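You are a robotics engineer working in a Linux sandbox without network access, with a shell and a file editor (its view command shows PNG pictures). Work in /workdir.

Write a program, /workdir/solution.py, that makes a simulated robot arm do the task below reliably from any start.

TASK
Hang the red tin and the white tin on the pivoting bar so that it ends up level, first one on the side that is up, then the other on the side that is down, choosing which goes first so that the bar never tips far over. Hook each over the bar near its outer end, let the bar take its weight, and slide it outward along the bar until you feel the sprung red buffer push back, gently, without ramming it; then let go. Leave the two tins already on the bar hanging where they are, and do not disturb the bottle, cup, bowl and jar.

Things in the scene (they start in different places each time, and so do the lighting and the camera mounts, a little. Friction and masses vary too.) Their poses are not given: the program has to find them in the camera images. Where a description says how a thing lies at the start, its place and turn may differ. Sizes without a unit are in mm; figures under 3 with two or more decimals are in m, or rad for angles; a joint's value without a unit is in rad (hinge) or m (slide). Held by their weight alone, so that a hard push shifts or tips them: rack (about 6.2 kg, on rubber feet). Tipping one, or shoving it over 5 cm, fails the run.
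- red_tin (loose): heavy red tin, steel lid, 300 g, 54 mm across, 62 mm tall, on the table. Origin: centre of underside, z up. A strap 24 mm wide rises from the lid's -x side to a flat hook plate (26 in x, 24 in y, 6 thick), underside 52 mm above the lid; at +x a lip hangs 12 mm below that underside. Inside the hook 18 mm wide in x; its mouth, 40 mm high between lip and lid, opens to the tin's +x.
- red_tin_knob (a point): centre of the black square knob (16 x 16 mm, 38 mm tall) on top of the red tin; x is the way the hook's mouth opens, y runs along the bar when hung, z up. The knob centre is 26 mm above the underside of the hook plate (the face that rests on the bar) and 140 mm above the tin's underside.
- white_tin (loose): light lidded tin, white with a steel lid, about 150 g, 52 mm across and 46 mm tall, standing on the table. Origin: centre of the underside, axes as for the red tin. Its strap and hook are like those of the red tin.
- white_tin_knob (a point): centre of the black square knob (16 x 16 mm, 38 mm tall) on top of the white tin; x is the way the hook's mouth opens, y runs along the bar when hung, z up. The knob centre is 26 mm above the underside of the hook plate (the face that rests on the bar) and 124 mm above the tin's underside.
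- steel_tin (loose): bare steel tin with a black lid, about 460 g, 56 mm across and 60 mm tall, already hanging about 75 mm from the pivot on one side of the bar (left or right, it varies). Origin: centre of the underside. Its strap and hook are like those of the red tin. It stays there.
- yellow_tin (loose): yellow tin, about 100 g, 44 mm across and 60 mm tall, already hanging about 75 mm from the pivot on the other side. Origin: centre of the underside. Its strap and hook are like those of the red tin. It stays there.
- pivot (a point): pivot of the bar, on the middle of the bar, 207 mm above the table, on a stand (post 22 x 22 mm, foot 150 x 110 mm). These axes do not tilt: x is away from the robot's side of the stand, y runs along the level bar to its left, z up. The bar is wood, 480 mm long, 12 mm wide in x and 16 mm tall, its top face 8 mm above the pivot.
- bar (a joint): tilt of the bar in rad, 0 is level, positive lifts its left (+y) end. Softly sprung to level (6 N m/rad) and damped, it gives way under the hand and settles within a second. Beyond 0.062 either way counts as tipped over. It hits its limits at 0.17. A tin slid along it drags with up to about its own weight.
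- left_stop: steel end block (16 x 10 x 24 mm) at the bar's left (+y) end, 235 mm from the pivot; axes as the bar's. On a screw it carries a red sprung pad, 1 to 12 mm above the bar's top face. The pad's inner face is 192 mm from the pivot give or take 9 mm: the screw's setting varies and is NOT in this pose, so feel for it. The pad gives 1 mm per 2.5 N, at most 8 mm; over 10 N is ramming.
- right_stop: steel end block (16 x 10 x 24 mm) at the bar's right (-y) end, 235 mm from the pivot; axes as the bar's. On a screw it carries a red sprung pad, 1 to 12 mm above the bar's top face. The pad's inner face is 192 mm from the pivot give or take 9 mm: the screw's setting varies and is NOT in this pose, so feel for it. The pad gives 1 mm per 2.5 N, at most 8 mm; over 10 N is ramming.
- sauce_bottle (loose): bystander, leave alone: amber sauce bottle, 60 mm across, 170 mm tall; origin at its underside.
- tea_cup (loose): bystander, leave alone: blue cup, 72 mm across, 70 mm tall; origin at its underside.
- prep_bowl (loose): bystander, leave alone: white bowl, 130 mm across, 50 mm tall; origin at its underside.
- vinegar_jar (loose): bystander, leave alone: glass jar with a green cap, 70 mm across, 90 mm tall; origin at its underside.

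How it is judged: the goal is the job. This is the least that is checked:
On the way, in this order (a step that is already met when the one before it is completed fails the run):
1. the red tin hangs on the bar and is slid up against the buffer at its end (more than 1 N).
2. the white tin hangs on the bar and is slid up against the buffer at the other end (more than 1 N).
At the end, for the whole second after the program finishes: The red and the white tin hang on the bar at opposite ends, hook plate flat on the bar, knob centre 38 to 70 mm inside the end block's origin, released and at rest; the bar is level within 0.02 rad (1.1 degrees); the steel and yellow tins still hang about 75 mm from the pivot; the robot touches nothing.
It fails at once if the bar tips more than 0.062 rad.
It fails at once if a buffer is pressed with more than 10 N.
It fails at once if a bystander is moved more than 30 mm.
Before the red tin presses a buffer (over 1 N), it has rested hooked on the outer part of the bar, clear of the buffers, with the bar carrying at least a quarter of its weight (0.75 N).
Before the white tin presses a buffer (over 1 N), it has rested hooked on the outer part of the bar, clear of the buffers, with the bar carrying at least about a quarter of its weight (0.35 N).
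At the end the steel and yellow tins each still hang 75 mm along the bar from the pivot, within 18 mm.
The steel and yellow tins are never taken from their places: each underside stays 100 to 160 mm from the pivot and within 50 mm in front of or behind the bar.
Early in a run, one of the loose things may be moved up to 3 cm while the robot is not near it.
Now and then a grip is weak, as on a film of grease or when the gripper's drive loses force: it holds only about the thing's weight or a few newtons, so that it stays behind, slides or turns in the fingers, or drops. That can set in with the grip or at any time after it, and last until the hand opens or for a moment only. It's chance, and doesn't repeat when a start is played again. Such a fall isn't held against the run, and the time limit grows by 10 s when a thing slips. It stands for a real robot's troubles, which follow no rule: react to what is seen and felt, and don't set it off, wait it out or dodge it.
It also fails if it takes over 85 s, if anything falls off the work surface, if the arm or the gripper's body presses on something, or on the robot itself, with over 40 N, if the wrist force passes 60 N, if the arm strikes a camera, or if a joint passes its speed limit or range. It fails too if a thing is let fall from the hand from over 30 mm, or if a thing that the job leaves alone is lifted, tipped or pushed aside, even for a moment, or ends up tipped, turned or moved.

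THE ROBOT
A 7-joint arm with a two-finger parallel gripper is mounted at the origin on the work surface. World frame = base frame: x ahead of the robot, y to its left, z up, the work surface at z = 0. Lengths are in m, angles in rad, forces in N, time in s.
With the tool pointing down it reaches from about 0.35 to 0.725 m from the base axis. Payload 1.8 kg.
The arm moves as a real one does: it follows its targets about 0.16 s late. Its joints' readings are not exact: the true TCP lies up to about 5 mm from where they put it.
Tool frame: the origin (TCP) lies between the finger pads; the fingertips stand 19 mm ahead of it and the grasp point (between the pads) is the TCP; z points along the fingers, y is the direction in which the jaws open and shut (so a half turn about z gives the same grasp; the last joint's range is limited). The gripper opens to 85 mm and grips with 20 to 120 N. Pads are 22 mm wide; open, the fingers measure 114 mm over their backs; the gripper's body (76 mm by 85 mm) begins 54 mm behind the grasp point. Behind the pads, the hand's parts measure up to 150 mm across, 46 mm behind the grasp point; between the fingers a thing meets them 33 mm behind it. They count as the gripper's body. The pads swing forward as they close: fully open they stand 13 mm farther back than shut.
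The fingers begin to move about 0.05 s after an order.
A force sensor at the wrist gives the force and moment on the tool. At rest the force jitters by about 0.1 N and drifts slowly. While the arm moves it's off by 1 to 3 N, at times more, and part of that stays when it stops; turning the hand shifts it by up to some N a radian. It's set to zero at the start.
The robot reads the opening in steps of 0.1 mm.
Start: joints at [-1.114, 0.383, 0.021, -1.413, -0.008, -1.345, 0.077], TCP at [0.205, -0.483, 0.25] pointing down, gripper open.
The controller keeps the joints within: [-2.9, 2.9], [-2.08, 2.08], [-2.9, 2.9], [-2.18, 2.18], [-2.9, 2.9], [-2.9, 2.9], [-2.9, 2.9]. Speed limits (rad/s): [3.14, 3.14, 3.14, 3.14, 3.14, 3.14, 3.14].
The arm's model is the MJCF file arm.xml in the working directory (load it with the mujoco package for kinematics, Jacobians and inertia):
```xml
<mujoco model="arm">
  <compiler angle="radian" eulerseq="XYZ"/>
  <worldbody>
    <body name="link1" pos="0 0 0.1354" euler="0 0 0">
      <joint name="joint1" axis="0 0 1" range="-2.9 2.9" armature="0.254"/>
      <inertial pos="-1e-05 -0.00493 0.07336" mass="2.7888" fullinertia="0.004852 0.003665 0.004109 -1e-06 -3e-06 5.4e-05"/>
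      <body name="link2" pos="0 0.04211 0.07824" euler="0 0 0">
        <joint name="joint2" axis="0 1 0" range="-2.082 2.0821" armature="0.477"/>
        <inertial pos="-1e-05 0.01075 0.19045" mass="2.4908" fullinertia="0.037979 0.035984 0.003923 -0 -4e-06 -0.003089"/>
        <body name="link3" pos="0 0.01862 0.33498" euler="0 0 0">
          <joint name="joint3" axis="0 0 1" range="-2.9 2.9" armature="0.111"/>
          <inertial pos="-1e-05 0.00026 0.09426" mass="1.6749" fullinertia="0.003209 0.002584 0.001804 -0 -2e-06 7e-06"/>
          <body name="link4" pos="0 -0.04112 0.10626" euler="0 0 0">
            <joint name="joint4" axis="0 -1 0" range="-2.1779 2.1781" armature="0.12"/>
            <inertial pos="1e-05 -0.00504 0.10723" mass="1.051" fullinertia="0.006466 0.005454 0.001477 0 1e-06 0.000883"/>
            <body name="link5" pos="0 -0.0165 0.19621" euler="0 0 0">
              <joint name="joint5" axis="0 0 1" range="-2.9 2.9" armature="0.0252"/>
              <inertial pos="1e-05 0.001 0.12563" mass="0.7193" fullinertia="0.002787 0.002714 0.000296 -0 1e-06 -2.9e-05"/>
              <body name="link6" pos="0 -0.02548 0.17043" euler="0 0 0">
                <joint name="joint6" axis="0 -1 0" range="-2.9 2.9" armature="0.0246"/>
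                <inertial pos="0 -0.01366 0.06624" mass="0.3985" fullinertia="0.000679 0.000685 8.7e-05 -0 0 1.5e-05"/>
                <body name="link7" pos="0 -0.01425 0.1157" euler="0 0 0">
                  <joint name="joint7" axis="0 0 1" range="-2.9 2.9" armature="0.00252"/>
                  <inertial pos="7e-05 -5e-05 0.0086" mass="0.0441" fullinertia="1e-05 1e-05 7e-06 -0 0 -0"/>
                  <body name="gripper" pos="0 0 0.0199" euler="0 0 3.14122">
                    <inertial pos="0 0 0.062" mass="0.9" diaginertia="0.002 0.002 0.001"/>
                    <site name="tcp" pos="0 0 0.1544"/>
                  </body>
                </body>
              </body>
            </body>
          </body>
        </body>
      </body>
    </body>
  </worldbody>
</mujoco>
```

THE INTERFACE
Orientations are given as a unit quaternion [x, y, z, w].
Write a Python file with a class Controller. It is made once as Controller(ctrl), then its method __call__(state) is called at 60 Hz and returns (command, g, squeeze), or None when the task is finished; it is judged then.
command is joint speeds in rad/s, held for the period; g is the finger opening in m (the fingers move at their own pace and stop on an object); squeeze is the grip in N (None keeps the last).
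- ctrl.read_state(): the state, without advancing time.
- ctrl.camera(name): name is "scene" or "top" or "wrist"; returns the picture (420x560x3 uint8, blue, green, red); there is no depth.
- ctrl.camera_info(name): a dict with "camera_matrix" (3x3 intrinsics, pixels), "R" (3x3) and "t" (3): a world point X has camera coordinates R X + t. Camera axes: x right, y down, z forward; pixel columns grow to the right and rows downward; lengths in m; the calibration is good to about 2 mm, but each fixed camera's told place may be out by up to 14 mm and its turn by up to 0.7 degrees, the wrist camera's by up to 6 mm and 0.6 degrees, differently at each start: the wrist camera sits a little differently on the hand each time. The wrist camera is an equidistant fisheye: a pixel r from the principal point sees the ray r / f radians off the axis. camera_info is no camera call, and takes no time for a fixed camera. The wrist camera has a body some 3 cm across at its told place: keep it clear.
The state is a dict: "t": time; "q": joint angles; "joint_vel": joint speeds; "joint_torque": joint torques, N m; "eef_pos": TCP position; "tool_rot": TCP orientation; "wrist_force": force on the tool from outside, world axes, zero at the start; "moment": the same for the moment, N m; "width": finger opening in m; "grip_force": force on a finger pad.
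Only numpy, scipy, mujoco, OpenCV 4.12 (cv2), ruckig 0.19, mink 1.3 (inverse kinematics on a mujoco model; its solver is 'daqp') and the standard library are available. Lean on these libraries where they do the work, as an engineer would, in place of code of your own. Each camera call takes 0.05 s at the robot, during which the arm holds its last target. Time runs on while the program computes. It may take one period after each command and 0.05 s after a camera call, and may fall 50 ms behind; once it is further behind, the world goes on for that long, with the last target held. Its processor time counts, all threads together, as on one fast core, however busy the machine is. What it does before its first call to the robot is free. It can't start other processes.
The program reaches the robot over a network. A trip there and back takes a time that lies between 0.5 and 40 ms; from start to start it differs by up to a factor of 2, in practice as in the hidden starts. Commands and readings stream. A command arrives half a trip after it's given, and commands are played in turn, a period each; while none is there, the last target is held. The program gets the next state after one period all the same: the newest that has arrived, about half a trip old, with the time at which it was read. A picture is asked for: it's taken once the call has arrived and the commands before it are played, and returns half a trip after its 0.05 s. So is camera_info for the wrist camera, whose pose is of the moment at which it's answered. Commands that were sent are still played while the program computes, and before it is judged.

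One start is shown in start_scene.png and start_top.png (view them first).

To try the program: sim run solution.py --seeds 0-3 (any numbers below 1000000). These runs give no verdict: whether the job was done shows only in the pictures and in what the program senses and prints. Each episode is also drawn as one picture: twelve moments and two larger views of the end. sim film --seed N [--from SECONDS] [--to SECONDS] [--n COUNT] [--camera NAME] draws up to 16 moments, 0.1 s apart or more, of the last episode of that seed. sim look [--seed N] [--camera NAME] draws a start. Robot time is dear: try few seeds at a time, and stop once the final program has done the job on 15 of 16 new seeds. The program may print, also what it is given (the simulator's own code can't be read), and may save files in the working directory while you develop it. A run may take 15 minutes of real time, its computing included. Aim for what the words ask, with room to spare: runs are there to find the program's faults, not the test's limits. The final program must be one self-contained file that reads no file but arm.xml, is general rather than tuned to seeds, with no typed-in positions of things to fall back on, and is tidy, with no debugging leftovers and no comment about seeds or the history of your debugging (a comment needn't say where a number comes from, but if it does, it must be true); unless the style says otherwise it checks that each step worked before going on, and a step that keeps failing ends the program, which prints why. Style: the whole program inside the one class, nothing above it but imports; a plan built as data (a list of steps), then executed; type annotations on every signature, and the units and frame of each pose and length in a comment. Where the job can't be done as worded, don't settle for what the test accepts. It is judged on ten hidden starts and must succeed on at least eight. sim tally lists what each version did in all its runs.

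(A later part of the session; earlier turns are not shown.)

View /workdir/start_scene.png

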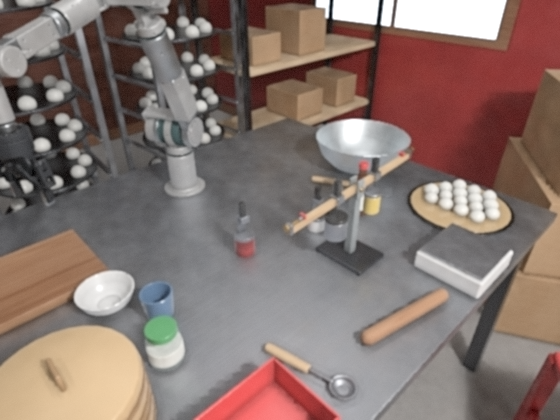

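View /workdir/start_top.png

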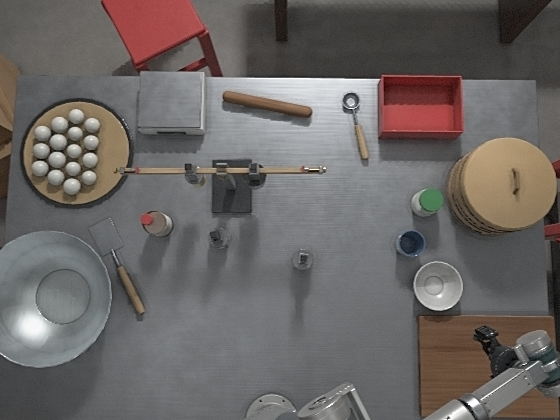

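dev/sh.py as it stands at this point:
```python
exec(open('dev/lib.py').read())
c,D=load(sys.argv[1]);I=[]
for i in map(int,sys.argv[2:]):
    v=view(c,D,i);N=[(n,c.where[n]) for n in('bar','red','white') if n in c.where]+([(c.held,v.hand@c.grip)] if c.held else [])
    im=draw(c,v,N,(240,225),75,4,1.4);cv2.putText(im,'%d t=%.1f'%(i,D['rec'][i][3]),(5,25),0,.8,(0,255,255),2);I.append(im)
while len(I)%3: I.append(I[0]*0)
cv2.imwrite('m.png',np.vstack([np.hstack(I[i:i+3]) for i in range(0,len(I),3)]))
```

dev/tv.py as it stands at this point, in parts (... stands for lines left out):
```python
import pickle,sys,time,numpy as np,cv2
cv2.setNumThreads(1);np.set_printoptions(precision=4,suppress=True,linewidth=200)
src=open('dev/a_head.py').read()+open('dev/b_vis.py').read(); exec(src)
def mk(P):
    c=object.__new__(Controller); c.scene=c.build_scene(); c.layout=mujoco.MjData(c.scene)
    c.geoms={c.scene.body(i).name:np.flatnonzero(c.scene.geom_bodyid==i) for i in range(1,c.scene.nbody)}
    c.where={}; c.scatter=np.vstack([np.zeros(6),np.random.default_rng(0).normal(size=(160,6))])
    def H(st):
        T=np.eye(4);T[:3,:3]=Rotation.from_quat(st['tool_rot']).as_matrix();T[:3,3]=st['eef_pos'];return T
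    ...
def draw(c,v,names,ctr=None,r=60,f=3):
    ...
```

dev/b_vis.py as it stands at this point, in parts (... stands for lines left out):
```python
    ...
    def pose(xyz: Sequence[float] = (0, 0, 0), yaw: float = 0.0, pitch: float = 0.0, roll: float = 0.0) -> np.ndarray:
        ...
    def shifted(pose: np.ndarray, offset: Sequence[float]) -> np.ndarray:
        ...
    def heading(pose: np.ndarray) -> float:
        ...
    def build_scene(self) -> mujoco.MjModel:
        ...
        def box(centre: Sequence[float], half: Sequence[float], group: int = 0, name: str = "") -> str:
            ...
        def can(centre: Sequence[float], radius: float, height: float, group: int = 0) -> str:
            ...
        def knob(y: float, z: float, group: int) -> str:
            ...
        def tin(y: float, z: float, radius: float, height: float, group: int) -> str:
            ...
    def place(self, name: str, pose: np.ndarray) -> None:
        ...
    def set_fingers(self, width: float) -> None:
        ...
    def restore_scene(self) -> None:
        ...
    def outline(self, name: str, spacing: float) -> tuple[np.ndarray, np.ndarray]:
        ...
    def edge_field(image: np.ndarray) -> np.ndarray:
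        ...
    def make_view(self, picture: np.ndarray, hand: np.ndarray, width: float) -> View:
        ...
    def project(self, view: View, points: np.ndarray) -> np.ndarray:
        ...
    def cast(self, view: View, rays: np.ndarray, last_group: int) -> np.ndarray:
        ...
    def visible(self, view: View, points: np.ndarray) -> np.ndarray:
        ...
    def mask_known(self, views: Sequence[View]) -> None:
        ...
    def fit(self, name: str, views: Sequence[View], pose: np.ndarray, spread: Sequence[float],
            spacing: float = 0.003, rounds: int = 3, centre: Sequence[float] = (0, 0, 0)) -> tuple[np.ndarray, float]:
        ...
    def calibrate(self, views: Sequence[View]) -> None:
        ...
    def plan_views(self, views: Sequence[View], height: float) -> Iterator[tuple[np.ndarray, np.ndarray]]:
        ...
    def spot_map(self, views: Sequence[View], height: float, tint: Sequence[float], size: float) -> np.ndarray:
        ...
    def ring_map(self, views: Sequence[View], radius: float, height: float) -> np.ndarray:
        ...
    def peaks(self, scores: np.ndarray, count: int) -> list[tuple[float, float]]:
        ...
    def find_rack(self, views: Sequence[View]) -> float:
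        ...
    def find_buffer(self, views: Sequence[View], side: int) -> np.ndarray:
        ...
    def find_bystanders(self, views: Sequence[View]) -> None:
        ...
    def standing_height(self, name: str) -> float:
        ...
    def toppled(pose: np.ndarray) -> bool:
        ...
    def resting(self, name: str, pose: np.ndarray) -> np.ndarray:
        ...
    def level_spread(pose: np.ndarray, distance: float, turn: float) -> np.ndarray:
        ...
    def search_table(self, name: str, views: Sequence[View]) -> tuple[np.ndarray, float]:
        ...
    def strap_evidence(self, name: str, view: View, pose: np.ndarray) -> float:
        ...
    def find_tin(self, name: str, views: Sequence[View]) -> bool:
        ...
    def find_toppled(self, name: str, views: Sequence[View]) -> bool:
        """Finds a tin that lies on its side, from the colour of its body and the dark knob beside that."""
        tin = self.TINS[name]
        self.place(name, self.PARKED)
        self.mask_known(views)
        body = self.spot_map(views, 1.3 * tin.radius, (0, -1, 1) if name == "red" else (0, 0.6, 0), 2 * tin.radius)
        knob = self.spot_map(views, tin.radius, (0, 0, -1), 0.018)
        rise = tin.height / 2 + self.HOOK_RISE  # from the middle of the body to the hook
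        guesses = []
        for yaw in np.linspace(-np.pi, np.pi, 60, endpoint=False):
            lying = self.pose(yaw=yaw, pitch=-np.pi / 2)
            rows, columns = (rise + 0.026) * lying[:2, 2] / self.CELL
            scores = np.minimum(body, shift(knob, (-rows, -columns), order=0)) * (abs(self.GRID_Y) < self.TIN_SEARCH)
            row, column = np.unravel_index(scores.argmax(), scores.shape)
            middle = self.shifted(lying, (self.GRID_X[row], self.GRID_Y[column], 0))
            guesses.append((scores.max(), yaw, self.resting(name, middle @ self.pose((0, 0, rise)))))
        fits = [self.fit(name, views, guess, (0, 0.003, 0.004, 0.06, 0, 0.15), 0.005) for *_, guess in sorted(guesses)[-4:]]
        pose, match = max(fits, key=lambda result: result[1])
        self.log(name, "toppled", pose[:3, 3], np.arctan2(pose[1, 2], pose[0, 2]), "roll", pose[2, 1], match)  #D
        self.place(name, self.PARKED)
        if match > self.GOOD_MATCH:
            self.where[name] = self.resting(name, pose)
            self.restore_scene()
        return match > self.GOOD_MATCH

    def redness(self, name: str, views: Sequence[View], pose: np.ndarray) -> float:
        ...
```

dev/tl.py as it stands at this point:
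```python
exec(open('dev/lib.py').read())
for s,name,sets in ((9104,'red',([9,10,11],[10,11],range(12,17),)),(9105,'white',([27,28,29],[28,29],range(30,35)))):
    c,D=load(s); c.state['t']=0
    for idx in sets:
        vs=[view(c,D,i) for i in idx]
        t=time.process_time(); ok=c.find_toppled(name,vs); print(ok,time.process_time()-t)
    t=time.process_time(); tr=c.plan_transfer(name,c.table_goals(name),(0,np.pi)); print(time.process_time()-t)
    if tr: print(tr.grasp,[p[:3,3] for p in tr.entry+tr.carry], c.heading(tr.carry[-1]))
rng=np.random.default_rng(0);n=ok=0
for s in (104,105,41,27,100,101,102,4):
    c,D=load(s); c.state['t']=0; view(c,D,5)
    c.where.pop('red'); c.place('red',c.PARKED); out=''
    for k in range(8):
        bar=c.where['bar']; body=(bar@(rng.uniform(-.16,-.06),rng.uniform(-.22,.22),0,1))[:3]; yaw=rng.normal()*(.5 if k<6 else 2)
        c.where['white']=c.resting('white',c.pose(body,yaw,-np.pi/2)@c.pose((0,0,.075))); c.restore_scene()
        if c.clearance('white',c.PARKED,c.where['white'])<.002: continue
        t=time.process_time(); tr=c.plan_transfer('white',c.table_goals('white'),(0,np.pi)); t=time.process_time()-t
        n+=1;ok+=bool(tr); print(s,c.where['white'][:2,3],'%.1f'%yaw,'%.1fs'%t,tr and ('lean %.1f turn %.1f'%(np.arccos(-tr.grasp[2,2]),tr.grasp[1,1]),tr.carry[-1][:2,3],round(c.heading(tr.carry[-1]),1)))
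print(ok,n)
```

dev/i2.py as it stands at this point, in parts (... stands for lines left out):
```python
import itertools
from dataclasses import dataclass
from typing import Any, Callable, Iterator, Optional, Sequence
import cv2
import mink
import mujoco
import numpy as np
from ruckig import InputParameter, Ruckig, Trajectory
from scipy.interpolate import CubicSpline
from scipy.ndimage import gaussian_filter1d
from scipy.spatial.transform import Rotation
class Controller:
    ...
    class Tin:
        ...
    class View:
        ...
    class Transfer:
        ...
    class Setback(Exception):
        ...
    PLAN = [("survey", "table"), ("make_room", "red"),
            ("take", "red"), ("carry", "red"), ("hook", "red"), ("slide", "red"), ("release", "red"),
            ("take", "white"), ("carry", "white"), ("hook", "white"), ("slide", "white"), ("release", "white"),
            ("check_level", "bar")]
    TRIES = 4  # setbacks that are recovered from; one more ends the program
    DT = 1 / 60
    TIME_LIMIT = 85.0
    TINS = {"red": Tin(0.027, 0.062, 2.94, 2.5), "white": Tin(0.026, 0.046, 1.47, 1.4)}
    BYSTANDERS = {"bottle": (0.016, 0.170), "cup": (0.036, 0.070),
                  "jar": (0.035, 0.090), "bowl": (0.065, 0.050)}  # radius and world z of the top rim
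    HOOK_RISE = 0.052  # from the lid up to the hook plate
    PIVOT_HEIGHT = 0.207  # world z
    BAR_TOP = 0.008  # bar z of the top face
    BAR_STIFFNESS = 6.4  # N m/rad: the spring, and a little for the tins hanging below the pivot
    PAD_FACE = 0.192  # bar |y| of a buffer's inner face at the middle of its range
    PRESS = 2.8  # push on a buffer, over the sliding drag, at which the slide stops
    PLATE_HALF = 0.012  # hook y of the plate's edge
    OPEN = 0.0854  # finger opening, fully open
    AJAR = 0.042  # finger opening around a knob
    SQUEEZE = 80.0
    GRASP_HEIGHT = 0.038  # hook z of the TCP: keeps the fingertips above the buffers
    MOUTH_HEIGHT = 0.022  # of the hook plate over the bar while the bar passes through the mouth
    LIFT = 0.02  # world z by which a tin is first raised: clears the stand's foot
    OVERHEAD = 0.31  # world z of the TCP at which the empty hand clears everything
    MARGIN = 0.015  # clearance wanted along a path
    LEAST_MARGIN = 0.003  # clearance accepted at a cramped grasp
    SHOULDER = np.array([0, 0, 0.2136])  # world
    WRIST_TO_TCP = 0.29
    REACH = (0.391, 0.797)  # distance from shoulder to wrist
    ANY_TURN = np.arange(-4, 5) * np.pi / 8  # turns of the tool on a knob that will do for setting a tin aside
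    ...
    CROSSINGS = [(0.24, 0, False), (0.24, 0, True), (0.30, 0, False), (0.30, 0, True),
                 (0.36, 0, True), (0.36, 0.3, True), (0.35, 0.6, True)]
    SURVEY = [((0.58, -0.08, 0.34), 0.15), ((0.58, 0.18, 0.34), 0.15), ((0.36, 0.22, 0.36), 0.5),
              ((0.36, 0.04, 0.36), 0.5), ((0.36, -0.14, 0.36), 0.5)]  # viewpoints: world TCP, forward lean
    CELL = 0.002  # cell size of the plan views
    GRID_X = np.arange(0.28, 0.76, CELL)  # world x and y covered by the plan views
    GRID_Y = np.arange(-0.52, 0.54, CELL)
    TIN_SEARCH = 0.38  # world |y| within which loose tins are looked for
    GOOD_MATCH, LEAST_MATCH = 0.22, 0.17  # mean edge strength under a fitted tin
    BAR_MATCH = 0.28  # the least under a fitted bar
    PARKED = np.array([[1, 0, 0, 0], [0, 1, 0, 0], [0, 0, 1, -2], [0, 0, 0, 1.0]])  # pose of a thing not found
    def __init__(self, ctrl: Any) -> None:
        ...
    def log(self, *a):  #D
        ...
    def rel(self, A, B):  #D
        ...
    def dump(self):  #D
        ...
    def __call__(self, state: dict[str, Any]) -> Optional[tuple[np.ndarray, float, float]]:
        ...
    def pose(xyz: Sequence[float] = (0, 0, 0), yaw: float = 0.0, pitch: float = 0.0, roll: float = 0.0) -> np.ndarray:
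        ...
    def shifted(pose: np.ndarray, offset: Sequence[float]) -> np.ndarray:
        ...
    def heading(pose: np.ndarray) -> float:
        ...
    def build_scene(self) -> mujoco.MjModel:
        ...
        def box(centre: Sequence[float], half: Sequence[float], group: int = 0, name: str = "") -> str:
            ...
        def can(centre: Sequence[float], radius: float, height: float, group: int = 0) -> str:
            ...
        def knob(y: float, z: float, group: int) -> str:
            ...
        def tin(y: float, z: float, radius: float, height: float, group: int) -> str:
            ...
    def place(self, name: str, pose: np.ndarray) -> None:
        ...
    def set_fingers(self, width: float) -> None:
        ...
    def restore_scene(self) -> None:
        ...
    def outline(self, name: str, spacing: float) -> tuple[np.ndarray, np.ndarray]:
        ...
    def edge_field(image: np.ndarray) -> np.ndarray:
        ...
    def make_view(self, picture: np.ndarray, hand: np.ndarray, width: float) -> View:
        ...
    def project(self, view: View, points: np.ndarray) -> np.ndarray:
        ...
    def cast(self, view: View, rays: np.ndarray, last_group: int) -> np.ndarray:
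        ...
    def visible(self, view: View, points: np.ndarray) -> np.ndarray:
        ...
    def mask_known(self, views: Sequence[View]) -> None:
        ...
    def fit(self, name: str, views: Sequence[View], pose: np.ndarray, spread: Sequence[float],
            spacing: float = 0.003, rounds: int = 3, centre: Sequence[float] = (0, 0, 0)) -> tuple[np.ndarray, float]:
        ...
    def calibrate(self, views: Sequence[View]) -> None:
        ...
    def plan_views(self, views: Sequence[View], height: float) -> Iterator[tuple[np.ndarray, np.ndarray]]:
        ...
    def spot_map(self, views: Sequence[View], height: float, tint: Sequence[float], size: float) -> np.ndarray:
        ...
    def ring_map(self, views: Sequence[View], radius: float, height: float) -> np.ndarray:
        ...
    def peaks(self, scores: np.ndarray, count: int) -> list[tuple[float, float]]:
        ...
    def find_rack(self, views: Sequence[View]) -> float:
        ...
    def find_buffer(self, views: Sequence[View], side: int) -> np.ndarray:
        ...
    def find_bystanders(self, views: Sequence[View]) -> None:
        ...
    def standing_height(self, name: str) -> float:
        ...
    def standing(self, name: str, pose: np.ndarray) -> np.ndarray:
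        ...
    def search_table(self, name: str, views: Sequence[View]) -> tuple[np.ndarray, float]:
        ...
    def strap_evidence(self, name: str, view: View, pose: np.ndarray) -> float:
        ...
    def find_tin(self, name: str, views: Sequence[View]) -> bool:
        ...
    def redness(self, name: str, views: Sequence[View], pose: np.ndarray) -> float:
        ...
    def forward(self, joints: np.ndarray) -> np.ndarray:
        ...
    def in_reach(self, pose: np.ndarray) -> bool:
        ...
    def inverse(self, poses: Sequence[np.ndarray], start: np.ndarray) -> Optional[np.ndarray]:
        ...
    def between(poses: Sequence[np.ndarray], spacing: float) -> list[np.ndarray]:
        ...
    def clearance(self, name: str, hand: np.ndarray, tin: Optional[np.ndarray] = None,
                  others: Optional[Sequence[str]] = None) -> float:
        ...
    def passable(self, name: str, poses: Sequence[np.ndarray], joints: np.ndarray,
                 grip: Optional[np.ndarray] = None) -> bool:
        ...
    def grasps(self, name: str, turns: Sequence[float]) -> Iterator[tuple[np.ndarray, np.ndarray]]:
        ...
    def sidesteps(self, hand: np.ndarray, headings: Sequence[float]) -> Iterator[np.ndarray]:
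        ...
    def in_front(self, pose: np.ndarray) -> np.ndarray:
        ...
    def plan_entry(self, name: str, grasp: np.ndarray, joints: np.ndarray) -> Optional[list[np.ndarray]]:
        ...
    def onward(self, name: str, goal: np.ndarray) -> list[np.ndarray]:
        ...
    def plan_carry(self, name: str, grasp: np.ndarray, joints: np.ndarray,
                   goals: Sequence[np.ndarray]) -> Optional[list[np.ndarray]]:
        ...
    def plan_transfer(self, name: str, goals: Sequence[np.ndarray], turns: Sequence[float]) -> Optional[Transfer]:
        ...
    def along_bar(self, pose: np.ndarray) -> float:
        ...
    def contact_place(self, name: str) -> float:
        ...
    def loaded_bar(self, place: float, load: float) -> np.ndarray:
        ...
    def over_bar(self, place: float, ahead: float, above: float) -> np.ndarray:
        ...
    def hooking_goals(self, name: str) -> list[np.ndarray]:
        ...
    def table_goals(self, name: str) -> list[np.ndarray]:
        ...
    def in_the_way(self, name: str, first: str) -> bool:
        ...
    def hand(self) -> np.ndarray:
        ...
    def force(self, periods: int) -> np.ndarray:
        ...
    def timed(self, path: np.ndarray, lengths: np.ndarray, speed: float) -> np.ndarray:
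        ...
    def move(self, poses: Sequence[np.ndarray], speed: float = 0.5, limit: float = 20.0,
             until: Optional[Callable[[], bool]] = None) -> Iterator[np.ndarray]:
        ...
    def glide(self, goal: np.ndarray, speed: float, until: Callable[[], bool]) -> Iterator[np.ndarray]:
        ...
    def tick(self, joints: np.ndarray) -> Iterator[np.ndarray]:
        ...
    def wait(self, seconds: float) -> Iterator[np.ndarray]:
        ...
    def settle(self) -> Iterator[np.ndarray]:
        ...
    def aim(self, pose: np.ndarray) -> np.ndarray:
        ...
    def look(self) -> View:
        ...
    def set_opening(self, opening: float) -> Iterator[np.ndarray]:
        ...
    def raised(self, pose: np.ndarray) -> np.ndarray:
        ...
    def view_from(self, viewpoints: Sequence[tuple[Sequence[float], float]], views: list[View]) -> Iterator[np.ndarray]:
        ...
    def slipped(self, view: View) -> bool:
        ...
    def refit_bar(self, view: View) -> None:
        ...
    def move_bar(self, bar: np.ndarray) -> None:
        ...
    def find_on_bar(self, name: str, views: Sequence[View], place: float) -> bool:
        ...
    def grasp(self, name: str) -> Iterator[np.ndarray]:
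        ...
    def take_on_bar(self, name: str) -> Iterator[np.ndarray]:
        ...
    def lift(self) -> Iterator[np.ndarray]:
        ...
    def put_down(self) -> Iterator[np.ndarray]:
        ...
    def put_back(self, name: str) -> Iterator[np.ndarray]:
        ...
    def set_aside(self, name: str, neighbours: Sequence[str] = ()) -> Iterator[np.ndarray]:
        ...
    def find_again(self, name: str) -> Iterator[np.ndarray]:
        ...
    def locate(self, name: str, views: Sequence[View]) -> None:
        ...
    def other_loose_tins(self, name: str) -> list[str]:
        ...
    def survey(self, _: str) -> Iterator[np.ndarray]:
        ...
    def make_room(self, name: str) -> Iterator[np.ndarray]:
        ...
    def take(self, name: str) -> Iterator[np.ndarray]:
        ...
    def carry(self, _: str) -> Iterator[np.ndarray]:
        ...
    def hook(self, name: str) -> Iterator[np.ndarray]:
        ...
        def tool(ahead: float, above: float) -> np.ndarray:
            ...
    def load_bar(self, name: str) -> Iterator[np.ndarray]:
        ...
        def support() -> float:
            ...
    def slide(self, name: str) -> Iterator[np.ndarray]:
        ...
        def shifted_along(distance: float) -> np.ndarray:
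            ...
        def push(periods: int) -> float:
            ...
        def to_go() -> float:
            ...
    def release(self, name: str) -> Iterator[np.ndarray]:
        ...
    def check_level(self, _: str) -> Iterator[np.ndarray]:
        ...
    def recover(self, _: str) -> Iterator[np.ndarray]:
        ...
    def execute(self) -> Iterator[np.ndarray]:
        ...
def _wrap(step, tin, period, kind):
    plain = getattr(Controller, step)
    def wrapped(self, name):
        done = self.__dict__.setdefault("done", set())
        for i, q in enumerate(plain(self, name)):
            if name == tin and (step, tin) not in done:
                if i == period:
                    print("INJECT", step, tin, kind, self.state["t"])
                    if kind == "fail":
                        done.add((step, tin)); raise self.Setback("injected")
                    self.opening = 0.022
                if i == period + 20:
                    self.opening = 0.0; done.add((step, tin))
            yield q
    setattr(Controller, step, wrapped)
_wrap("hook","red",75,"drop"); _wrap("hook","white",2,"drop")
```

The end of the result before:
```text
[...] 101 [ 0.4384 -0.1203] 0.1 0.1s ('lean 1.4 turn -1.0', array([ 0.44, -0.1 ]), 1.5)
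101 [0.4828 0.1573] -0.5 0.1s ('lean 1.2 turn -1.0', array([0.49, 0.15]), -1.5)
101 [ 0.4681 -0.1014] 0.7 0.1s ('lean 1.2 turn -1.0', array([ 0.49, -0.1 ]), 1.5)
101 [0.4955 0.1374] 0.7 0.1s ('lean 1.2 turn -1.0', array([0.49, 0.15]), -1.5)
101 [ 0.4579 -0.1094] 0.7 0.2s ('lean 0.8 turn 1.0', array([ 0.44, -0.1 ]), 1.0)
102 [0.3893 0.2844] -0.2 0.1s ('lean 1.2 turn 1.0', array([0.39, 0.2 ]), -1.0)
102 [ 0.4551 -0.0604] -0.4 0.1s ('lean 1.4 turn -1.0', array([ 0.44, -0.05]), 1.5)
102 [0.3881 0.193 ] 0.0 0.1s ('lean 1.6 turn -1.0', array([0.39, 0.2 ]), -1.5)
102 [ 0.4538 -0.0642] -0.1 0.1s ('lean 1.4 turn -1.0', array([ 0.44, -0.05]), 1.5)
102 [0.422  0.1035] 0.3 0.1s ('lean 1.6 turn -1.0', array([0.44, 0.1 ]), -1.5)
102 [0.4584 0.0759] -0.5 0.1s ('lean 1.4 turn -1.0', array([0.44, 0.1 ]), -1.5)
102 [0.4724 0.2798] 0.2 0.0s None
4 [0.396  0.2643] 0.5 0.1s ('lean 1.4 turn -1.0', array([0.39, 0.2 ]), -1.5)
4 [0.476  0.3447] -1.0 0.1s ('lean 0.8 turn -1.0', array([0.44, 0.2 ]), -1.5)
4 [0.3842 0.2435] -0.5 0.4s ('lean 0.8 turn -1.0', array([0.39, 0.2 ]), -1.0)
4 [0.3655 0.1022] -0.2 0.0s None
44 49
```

```bash
cd /workdir; python - <<'P'
exec(open('dev/lib.py').read())
c,D=load(9105); c.state['t']=0
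vs=[view(c,D,i) for i in (27,28,29)]
c.place('white',c.PARKED); c.mask_known(vs)
tin=c.TINS['white']
body = c.spot_map(vs, 1.3 * tin.radius, (0, 0.6, 0), 2 * tin.radius); knob = c.spot_map(vs, tin.radius, (0, 0, -1), 0.018)
top=np.hstack([D['rec'][i][0] for i in (27,28,29)])
m=np.hstack([cv2.resize((x[::-1,::-1]*200+100).clip(0,255).astype('u1'),(840,380)) for x in (body,knob)])
cv2.imwrite('m.png',np.vstack([top,cv2.cvtColor(m,cv2.COLOR_GRAY2BGR)]))
P
```

View /workdir/m.png

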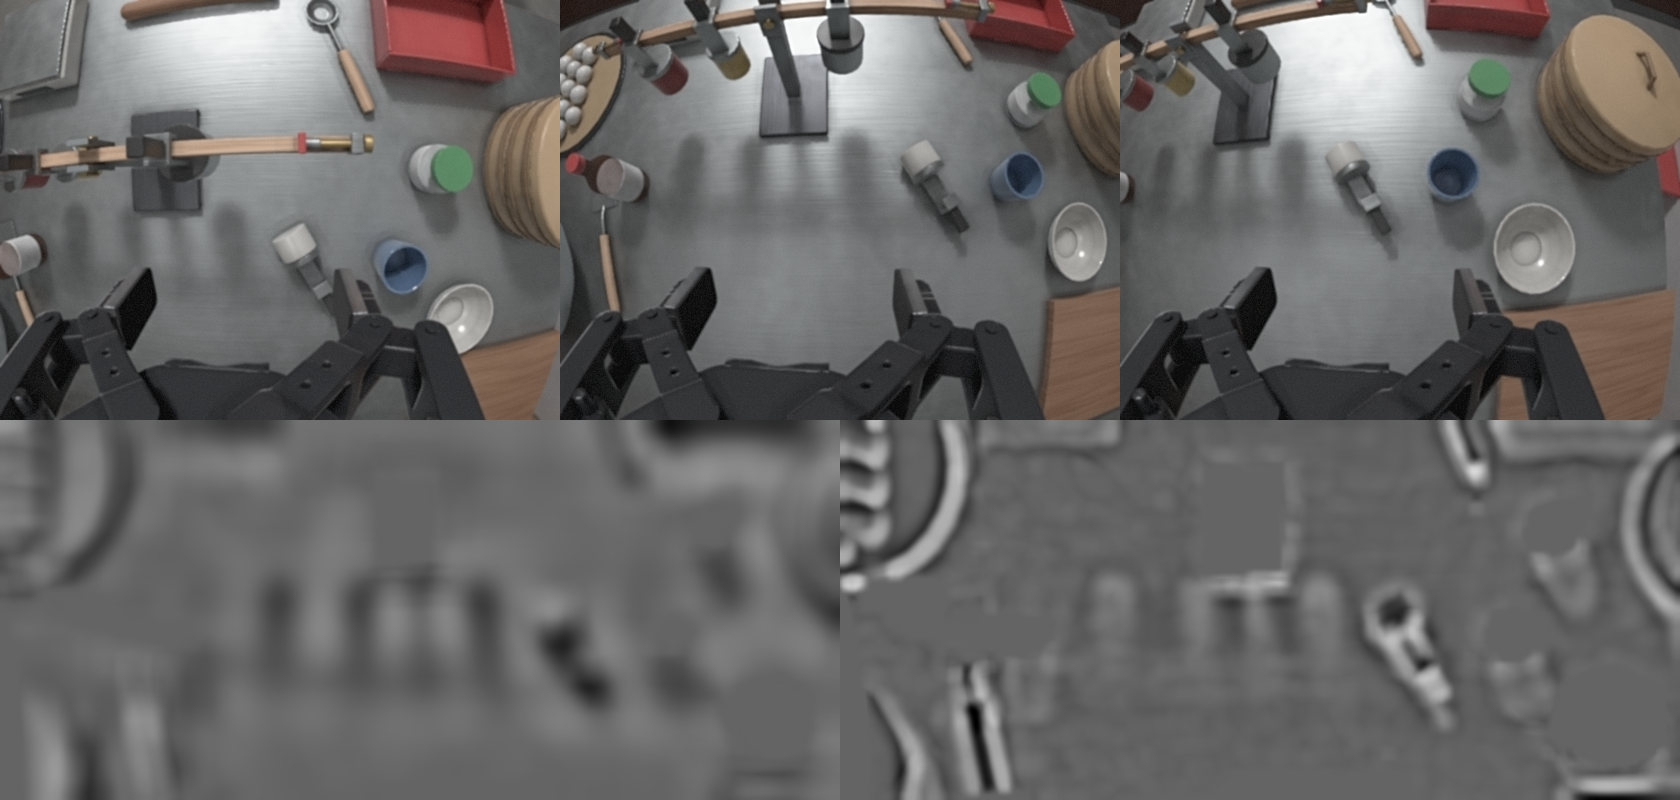

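```bash
cd /workdir; python - <<'P'
s=open('dev/b_vis.py').read()
a=s.index('        body = self.spot_map(views, 1.3');b=s.index('        pose, match = max(fits')
s=s[:a]+'''        body = self.spot_map(views, 1.7 * tin.radius, (0, -1, 1) if name == "red" else (0, 1, 0), tin.radius)
        knob = self.spot_map(views, tin.radius, (0, 0, -1), 0.018)
        centre = np.array([0, 0, 0.026])  # hook frame: of the knob
        yaws = np.linspace(-np.pi, np.pi, 60, endpoint=False)
        reach = (centre[2] + self.HOOK_RISE + 0.55 * tin.height) / self.CELL  # from knob to body, in cells
        bodies = np.array([shift(body, (-reach * np.cos(yaw), -reach * np.sin(yaw)), order=0) for yaw in yaws])
        fits = []
        for x, y in self.peaks(np.minimum(knob, bodies.max(axis=0)) * (abs(self.GRID_Y) < self.TIN_SEARCH), 5):
            yaw = yaws[bodies[:, self.GRID_X == x, self.GRID_Y == y].argmax()]
            guess = self.resting(name, self.pose((x, y, 0), yaw, -np.pi / 2) @ self.pose(-centre))
            fits.append(self.fit(name, views, guess, (0, 0.003, 0.005, 0.06, 0, 0.15), 0.005, 3, centre))
'''+s[b:]
open('dev/b_vis.py','w').write(s)
P
sed -i '/^rng=/,$d' dev/tl.py; sed -i 's/range(12,17),))/range(12,17),range(22,27)))/' dev/tl.py; python dev/tl.py
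```

```text
0.0 red toppled [ 0.4197 -0.0506  0.0289] 3.0177 roll -0.1583 0.3948
True 0.36342897799999996
0.0 red toppled [ 0.4193 -0.0507  0.0292] 3.0081 roll -0.1513 0.3956
True 0.25890479300000013
0.0 red toppled [ 0.4183 -0.0506  0.0287] 3.018 roll -0.1869 0.3782
True 0.8142472789999999
0.0 red toppled [ 0.4184 -0.0507  0.0287] 3.024 roll -0.2002 0.3785
True 0.8944999359999999
0.012970211999999925
0.0 white toppled [ 0.4568 -0.1917  0.0284] -2.6057 roll 0.1039 0.2157
False 0.414402629
0.0 white toppled [ 0.4465 -0.198   0.0276] -2.6014 roll 0.1262 0.3538
True 0.23340786899999966
0.0 white toppled [ 0.4478 -0.1982  0.0275] -2.5984 roll 0.1568 0.3176
True 0.5969813739999994
0.3094662279999998
[[-0.6967  0.     -0.7174  0.0068]
 [ 0.      1.      0.     -0.    ]
 [ 0.7174  0.     -0.6967  0.0368]
 [ 0.      0.      0.      1.    ]] [array([ 0.4163, -0.2172,  0.31  ]), array([ 0.4163, -0.2172,  0.0742]), array([ 0.4478, -0.1982,  0.0474]), array([ 0.4478, -0.1982,  0.0474]), array([ 0.4478, -0.1982,  0.2712]), array([ 0.44, -0.2 ,  0.24]), array([ 0.44  , -0.2   ,  0.1184])] 1.0
```

```bash
cd /workdir; python - <<'P'
exec(open('dev/ed.py').read())
edit('dev/b_vis.py',[('''            fits.append(self.fit(name, views, guess, (0, 0.003, 0.005, 0.06, 0, 0.15), 0.005, 3, centre))
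        pose, match = max(fits, key=lambda result: result[1])
''','''            fits.append(self.fit(name, views, guess, spread, 0.008, 2, centre))
        best, _ = max(fits, key=lambda result: result[1])
        pose, match = max((self.fit(name, views, best @ self.pose((0, 0, along)), spread, 0.005, 3, centre)
                           for along in (-0.01, 0, 0.01)), key=lambda result: result[1])
'''),("        fits = []\n","        spread, fits = (0, 0.003, 0.004, 0.06, 0, 0.15), []\n")])
P
python dev/tl.py | grep -A1 toppled
cat dev/[a-d]_*.py dev/inject.py > dev/i1.py; echo '_wrap("carry","red",95,"drop")' >> dev/i1.py
cat dev/[a-d]_*.py dev/inject.py > dev/i2.py; echo '_wrap("hook","white",2,"drop")' >> dev/i2.py
sim run dev/i1.py --seeds 105 > oi1.txt; sim run dev/i2.py --seeds 104 > oi2.txt; cat oi1.txt oi2.txt | grep -vE " (buffer|eased|bar d|engaged|loaded) ?" | cut -c1-200
```

```text
0.0 red toppled [ 0.4199 -0.0507  0.0296] 3.016 roll -0.1655 0.3931
True 0.367575011
0.0 red toppled [ 0.4192 -0.0507  0.0293] 3.0125 roll -0.1544 0.3951
True 0.2681735460000001
0.0 red toppled [ 0.4184 -0.0507  0.0286] 3.0282 roll -0.2073 0.3823
True 0.6884228560000001
0.0 red toppled [ 0.4185 -0.0504  0.0285] 3.0209 roll -0.2181 0.3836
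True 0.8073346700000004
--
0.0 white toppled [ 0.4449 -0.1964  0.028 ] -2.588 roll -0.1958 0.2471
True 0.4423849799999999
0.0 white toppled [ 0.4464 -0.1977  0.0275] -2.6011 roll 0.0964 0.3534
True 0.25946781200000046
0.0 white toppled [ 0.4478 -0.1986  0.0275] -2.6 roll 0.1539 0.3184
True 0.5469106850000003
seed 105: ran (92.82 s, 2.55 s of it while the program computed)
  peaks (forces smoothed over 0.04 s; joint_speed as a share of its limit): {'wrist_N': 5.35, 'joint_speed': 0.58}
  printed:
    7.9 mount [-0.0138 -4.7265  1.9602] bar [0.6358 0.0374 0.2074] 0.0106 0.0353 0.554 [-0.19, 0.19]
    7.9 red found [ 0.4275 -0.1706  0.1098] -0.3483 0.3267 5
    7.9 votes [93. 31. -9. 39.] -0.3483
    7.9 rel [-0.2105 -0.2058]
    7.9 white found [0.4965 0.0853 0.0975] 0.2141 0.2594 5
    7.9 votes [90. 51.  8. 40.] 0.2141
    7.9 rel [-0.1387  0.0494]
    7.9 plan red lean 0.2 turn 0.0 [[0.427, -0.171, 0.31], [0.427, -0.171, 0.193], [0.427, -0.171, 0.134], [0.427, -0.171, 0.299], [0.584, 0.196, 0.3], [0.584, 0.196, 0.243]]
    10.0 look d[-2.4 -0.9 0.0]mm r[0.000 0.000 -0.044] 0.3468 0.1144
    11.2 look d[0.5 -0.1 0.0]mm r[0.000 0.000 -0.022] 0.3606 0.1144
    11.2 knob d[0.4 -0.1 0.0]mm r[0.000 0.000 -0.019] 0.3348
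    12.1 at grasp d[-0.2 0.2 0.1]mm r[0.000 0.001 0.000] [-3.4845  0.719  -1.2391]
    12.4 closed 0.0144 79.064 [-3.8044  0.2802  0.9946]
    12.4 seated d[-0.8 0.5 -0.0]mm r[0.000 0.003 -0.014] 0.4347
    13.3 lifted [-0.2433 -0.4773 -2.5951]
    13.3 grip d[-1.2 -0.0 -5.2]mm r[-0.000 -0.010 0.000] 0.4503 0.4749 78.34 0.0144
    INJECT carry red drop 14.9083
    15.4 s, carry red: the tin slipped out of the fingers.
    15.4 s, the red tin was not put back: the tin slipped out of the fingers.
    18.9 red found [ 0.517  -0.0662  0.114 ] 0.2058 0.1552 2
    18.9 red toppled [ 0.5436 -0.151   0.0292] -1.3564 roll -0.2895 0.2946
    18.9 rel [-0.0942 -0.1874]
    18.9 aside red [ 0.39   -0.15    0.1344]
    18.9 plan red lean -1.6 turn 3.1416 [[0.544, -0.153, 0.31], [0.544, -0.153, 0.056], [0.519, -0.151, 0.048], [0.519, -0.151, 0.27], [0.39, -0.15, 0.24], [0.39, -0.15, 0.134]]
    21.8 look d[0.0 4.6 0.6]mm r[-0.026 -0.000 0.000] 0.2881 0.0284
    23.3 look d[0.0 2.4 -0.3]mm r[0.078 0.000 0.000] 0.2489 0.0284
    23.3 knob d[-0.0 -2.8 0.7]mm r[-0.095 -0.000 0.000] 0.3561
    24.2 at grasp d[2.0 0.9 0.4]mm r[-0.001 0.000 -0.003] [-2.3125 -7.3858  0.1305]
    24.6 closed 0.0151 76.8624 [-1.9581 -7.3275  1.1929]
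    24.6 seated d[-2.9 1.4 0.0]mm r[0.000 0.004 -0.005] 0.187
    25.7 lifted [-0.2419 -0.0866 -2.9039]
    25.8 grip d[-0.4 0.2 -0.7]mm r[-0.000 0.030 0.000] 0.1618 0.2097 77.4536 0.0151
    25.8 s, take red: the tin is askew in the fingers.
    29.1 aside red [ 0.39   -0.15    0.1344]
    29.1 plan red lean -1.6 turn 3.1416 [[0.542, -0.181, 0.31], [0.542, -0.181, 0.076], [0.535, -0.155, 0.048], [0.535, -0.155, 0.27], [0.39, -0.15, 0.24], [0.39, -0.15, 0.134]]
    29.7 look d[0.0 1.5 -0.0]mm r[0.016 0.000 0.000] 0.291 0.0284
    31.2 look d[-0.0 -0.1 -0.3]mm r[-0.011 0.000 0.000] 0.2686 0.0284
    31.2 knob d[0.0 -2.1 -0.0]mm r[-0.045 0.000 0.000] 0.4628
    32.0 at grasp d[0.2 -0.0 0.1]mm r[-0.001 -0.001 -0.000] [-2.511 -7.216  0.175]
    32.3 closed 0.0151 76.9376 [-1.6885 -7.1382  1.4099]
    32.4 seated d[-1.6 1.1 -0.0]mm r[0.000 -0.004 -0.009] 0.2156
    33.3 lifted [ 0.1586 -0.0178 -3.067 ]
    33.3 grip d[-0.1 0.3 -0.4]mm r[-0.000 0.003 0.000] 0.2287 0.2342 77.5521 0.0151
    43.3 red found [ 0.  0. -2.] 0.0 0.0 2
    43.3 red toppled [ 0.695  -0.2902  0.0275] 2.5069 roll -0.1931 0.0463
    43.3 s, take red: the red tin was not found.
    47.0 red found [ 0.  0. -2.] 0.0 0.0 2
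    47.0 red toppled [ 0.7106 -0.2988  0.0281] 2.273 roll 0.2342 0.0419
    47.0 s, recover red: the red tin was not found.
    55.2 red found [ 0.395  -0.1569  0.1105] -0.0981 0.3232 5
    55.2 votes [ 62.  35. -10.  11.] -0.0981
    55.2 rel [-0.2428 -0.1917]
    55.2 white found [0.4961 0.085  0.0989] 0.2461 0.2833 5
    55.2 votes [97. 59. 11. 41.] 0.2461
    55.2 rel [-0.1391  0.0491]
    55.2 plan red lean 0.2 turn 0.0 [[0.395, -0.157, 0.31], [0.395, -0.157, 0.193], [0.395, -0.157, 0.134], [0.395, -0.157, 0.299], [0.584, 0.196, 0.3], [0.584, 0.196, 0.243]]
    56.9 look d[-3.1 1.6 0.0]mm r[0.000 0.000 0.055] 0.2941 0.1144
    58.1 look d[0.5 -1.2 0.0]mm r[0.000 0.000 -0.112] 0.3145 0.1144
    58.1 knob d[0.6 -0.1 0.0]mm r[0.000 0.000 0.011] 0.3071
    59.0 at grasp d[-0.1 -0.1 -0.0]mm r[-0.000 0.001 -0.001] [-4.5194 -0.9754 -0.9679]
    59.3 closed 0.0144 79.6621 [-4.834  -0.5453  0.6723]
    59.3 seated d[-1.0 0.6 0.0]mm r[-0.000 -0.006 -0.016] 0.4556
    60.2 lifted [-0.244  -0.1927 -3.0187]
    60.2 grip d[-0.8 0.2 -3.5]mm r[-0.000 -0.009 -0.000] 0.4454 0.4637 78.6582 0.0144
    63.6 grip d[-0.3 -0.7 -2.5]mm r[-0.000 -0.004 0.000] 0.5447 0.5411 78.6952 0.0144
    65.1 grip d[-0.1 -0.5 -1.4]mm r[0.000 -0.008 -0.000] 0.4201 0.4246 78.6858 0.0144
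    71.6 pressed 4.2556 drag 0.3205 past 0.0033 [-0.6883 -4.6829  2.7253]
    74.5 plan white lean 0.2 turn 0.0 [[0.496, 0.085, 0.31], [0.496, 0.085, 0.177], [0.496, 0.085, 0.118], [0.496, 0.085, 0.239], [0.586, -0.122, 0.245], [0.586, -0.122, 0.245]]
    76.1 look d[0.4 0.9 0.0]mm r[0.000 0.000 0.029] 0.2665 0.0984
    77.4 look d[-0.9 -0.1 0.0]mm r[0.000 0.000 0.009] 0.2967 0.0984
    77.4 knob d[0.9 -0.3 0.0]mm r[0.000 0.000 -0.042] 0.2773
    78.2 at grasp d[0.0 0.0 -0.0]mm r[-0.000 0.001 -0.001] [-5.1489 -2.9583 -0.5128]
    78.5 closed 0.0144 79.3823 [-5.2232 -2.8078  0.2703]
    78.6 seated d[-1.3 -0.2 -0.0]mm r[0.000 -0.001 0.011] 0.3776
    79.4 lifted [-0.1905  0.8333 -1.8126]
    79.5 grip d[-0.4 0.1 -1.7]mm r[-0.000 -0.009 -0.000] 0.4678 0.4613 78.8775 0.0144
    81.7 grip d[-0.8 -0.1 -4.2]mm r[0.000 -0.010 -0.000] 0.5136 0.5125 78.7749 0.0144
    83.0 grip d[-0.1 0.1 -0.7]mm r[-0.000 -0.011 0.000] 0.4225 0.4341 78.781 0.0144
    88.8 pressed 3.3674 drag 0.8016 past 0.0023 [-0.7523  4.2321  1.4281]
    dump 8a7f31
seed 105 drawn, picture: /workdir/pics/film_44_105.png
1 run
seed 104: ran (67.07 s, 3.52 s of it while the program computed)
  peaks (forces smoothed over 0.04 s; joint_speed as a share of its limit): {'wrist_N': 4.41, 'joint_speed': 0.49}
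  printed:
    7.9 mount [3.2664 2.1443 1.45  ] bar [0.6132 0.0793 0.2078] -0.1 -0.0467 0.5137 [-0.188, 0.188]
    7.9 red found [0.4729 0.0385 0.1129] -0.2828 0.3108 5
    7.9 votes [81. 27. 16. 32.] -0.2828
    7.9 rel [-0.1355 -0.0546]
    7.9 white found [ 0.4348 -0.1113  0.0968] 0.1 0.2433 3
    7.9 votes [47. 29. -9. 16.] 0.1
    7.9 rel [-0.1585 -0.2075]
    7.9 plan red lean 0.2 turn 0.0 [[0.473, 0.039, 0.31], [0.473, 0.039, 0.194], [0.473, 0.039, 0.135], [0.473, 0.039, 0.239], [0.548, -0.071, 0.245], [0.548, -0.071, 0.245]]
    10.7 look d[-0.3 -0.1 0.0]mm r[0.000 0.000 0.034] 0.316 0.1148
    11.9 look d[-0.8 0.9 0.0]mm r[0.000 0.000 -0.008] 0.32 0.1148
    11.9 knob d[0.1 -0.5 0.0]mm r[0.000 0.000 -0.059] 0.2987
    12.7 at grasp d[-0.2 0.1 0.0]mm r[0.000 0.001 -0.001] [-0.2585  1.5544  0.3262]
    13.0 closed 0.0143 79.3845 [-0.1701  1.9274  1.8592]
    13.0 seated d[-0.8 0.3 0.0]mm r[0.000 -0.009 0.032] 0.3559
    13.9 lifted [ 0.0098 -0.0801 -3.1643]
    14.0 grip d[-0.4 0.3 -4.4]mm r[0.000 -0.001 -0.000] 0.3732 0.379 78.768 0.0143
    16.4 grip d[-0.6 -0.9 -4.9]mm r[0.000 -0.000 0.000] 0.444 0.4543 78.738 0.0143
    17.6 grip d[-0.4 -0.3 -2.0]mm r[0.000 -0.009 0.000] 0.3895 0.4007 78.7437 0.0143
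    23.6 pressed 3.7637 drag 0.3711 past 0.002 [-0.0155  4.2823  2.5684]
    26.2 plan white lean 0.2 turn 0.0 [[0.435, -0.111, 0.31], [0.435, -0.111, 0.178], [0.435, -0.111, 0.119], [0.435, -0.111, 0.239], [0.578, 0.241, 0.243], [0.578, 0.241, 0.243]]
    27.7 look d[0.5 2.4 0.0]mm r[0.000 0.000 0.010] 0.2654 0.0988
    28.9 look d[-1.1 -0.4 0.0]mm r[0.000 0.000 -0.036] 0.2743 0.0988
    28.9 knob d[0.3 -0.7 0.0]mm r[0.000 0.000 -0.038] 0.3326
    29.7 at grasp d[0.1 -0.2 0.1]mm r[0.000 0.001 -0.001] [-0.5203  1.5357  0.155 ]
    30.0 closed 0.0144 79.336 [-0.5262  1.4752  0.9922]
    30.1 seated d[-1.1 -0.5 0.0]mm r[-0.000 -0.006 0.012] 0.3726
    30.9 lifted [-0.0874  0.1097 -1.5027]
    31.0 grip d[-0.4 0.2 -2.4]mm r[-0.000 -0.013 0.000] 0.3686 0.3811 78.819 0.0144
    34.3 grip d[-0.2 0.0 -1.3]mm r[-0.000 -0.008 0.000] 0.5146 0.5182 78.7584 0.0144
    INJECT hook white drop 34.35
    34.8 s, hook white: the tin slipped out of the fingers.
    34.9 s, the white tin was not put back: the tin slipped out of the fingers.
    39.6 white found [0.6642 0.2822 0.0989] -0.7643 0.1157 3
    39.6 white toppled [0.7274 0.3137 0.0281] 0.4153 roll 0.2281 0.2032
    39.6 s, recover white: the white tin was not found.
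    47.9 white found [0.6674 0.2771 0.0983] 0.4886 0.1346 3
    47.9 white toppled [0.7304 0.3099 0.029 ] 0.3592 roll 0.4145 0.2198
    47.9 s, survey table: the white tin was not found.
    56.5 white found [0.6674 0.277  0.0981] 0.4934 0.1387 3
    56.5 white toppled [0.7287 0.3119 0.0281] 0.4028 roll 0.197 0.1885
    56.5 s, survey table: the white tin was not found.
    65.0 white found [0.6674 0.2774 0.0994] 0.54 0.1378 3
    65.0 white toppled [0.7298 0.311  0.029 ] 0.3626 roll 0.3991 0.2268
    65.0 rel [0.0929 0.2421]
    65.0 aside white None
    65.0 s, take white: there is no room, within reach, to grasp and move the white tin.
    Giving up: too many setbacks.
    dump abc335
seed 104 drawn, picture: /workdir/pics/film_45_104.png
1 run
```

View /workdir/pics/film_44_105.png

View /workdir/pics/film_45_104.png

```bash
cd /workdir; mv data/r_8a7f31.pkl data/run9205.pkl; mv data/r_abc335.pkl data/run9204.pkl; sim film --seed 105 --from 30 --to 45 --n 16; python - <<'P'
exec(open('dev/lib.py').read())
c,D=load(9205);print([(i,round(r[3],1)) for i,r in enumerate(D['rec'])])
P
```

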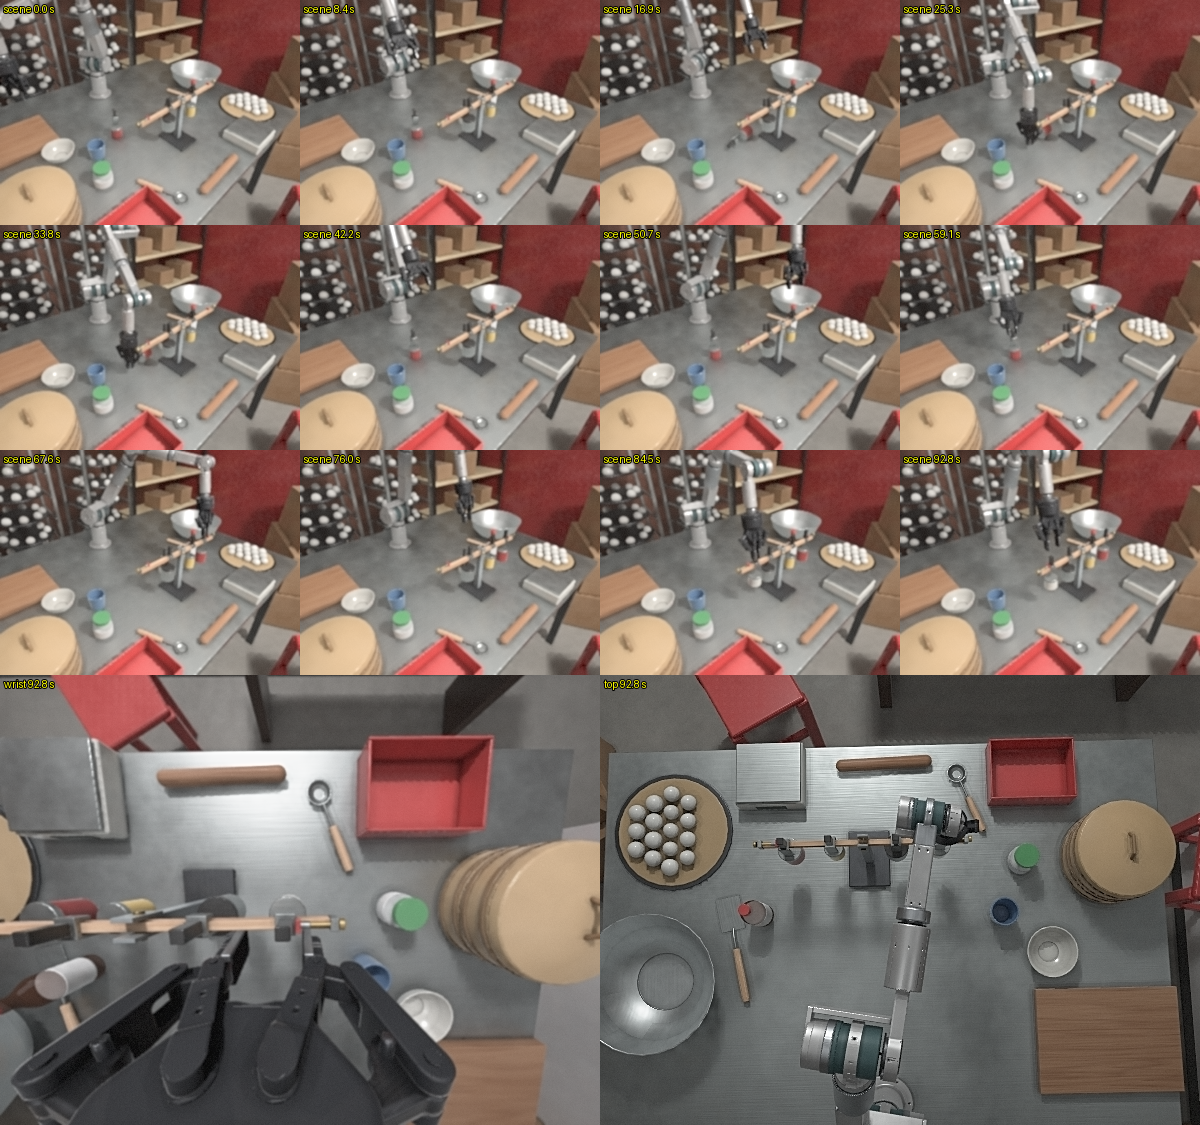

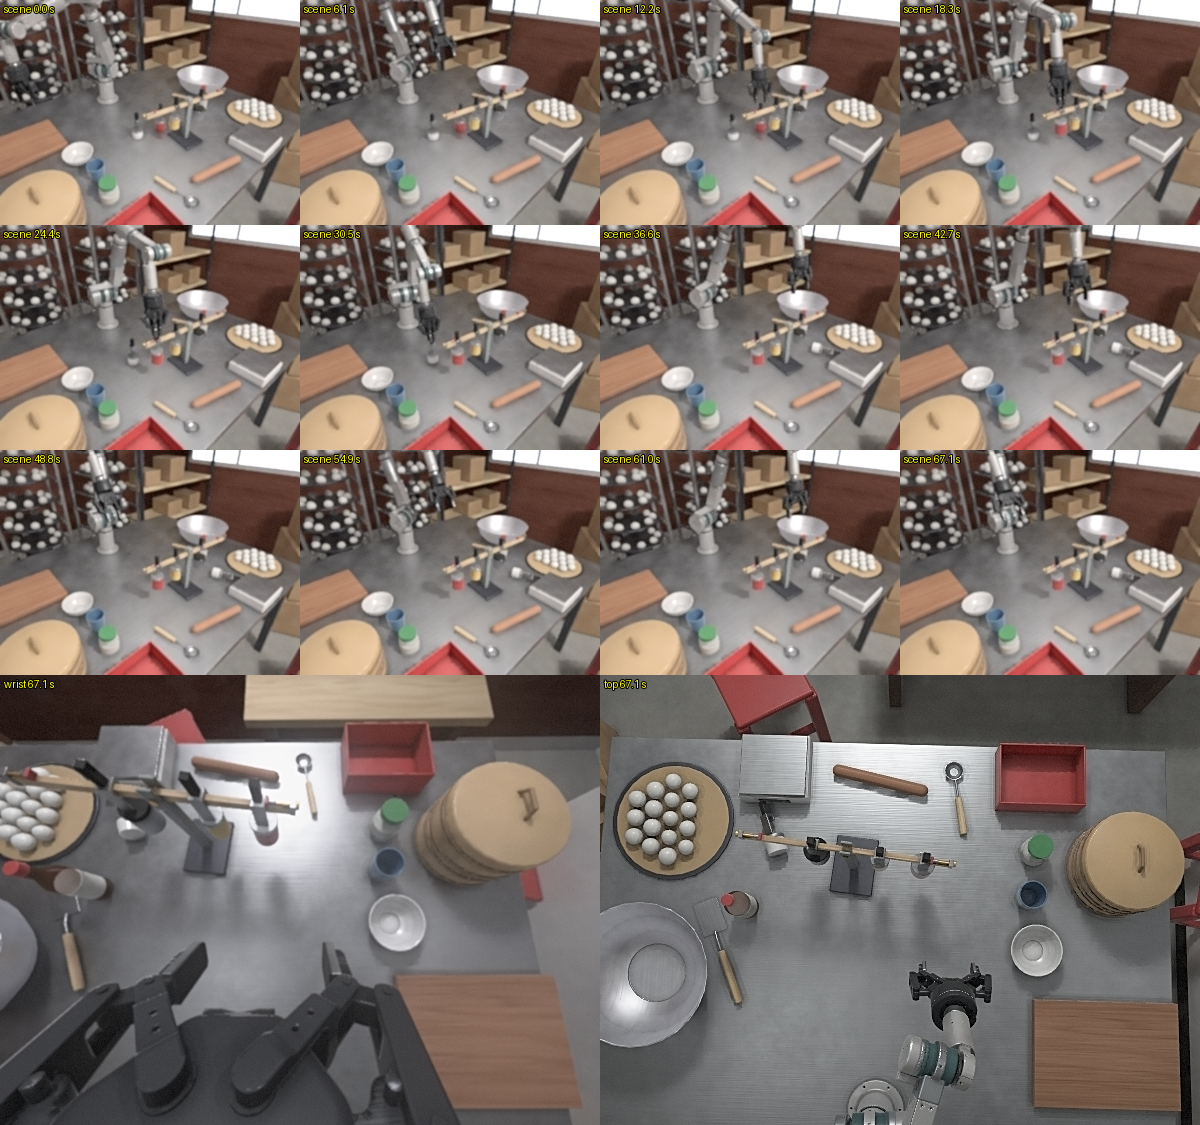

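```text
picture: /workdir/pics/part_3_105.png
[(0, 2.0), (1, 3.4), (2, 5.2), (3, 6.4), (4, 7.9), (5, 10.0), (6, 11.2), (7, 12.4), (8, 13.3), (9, 17.5), (10, 18.9), (11, 21.8), (12, 23.3), (13, 24.6), (14, 25.8), (15, 29.7), (16, 31.2), (17, 32.4), (18, 33.3), (19, 41.8), (20, 43.3), (21, 45.6), (22, 47.0), (23, 49.4), (24, 50.7), (25, 52.6), (26, 53.7), (27, 55.2), (28, 56.9), (29, 58.1), (30, 59.3), (31, 60.2), (32, 63.6), (33, 65.1), (34, 74.5), (35, 76.1), (36, 77.4), (37, 78.6), (38, 79.5), (39, 81.7), (40, 83.0), (41, 91.4)]
```

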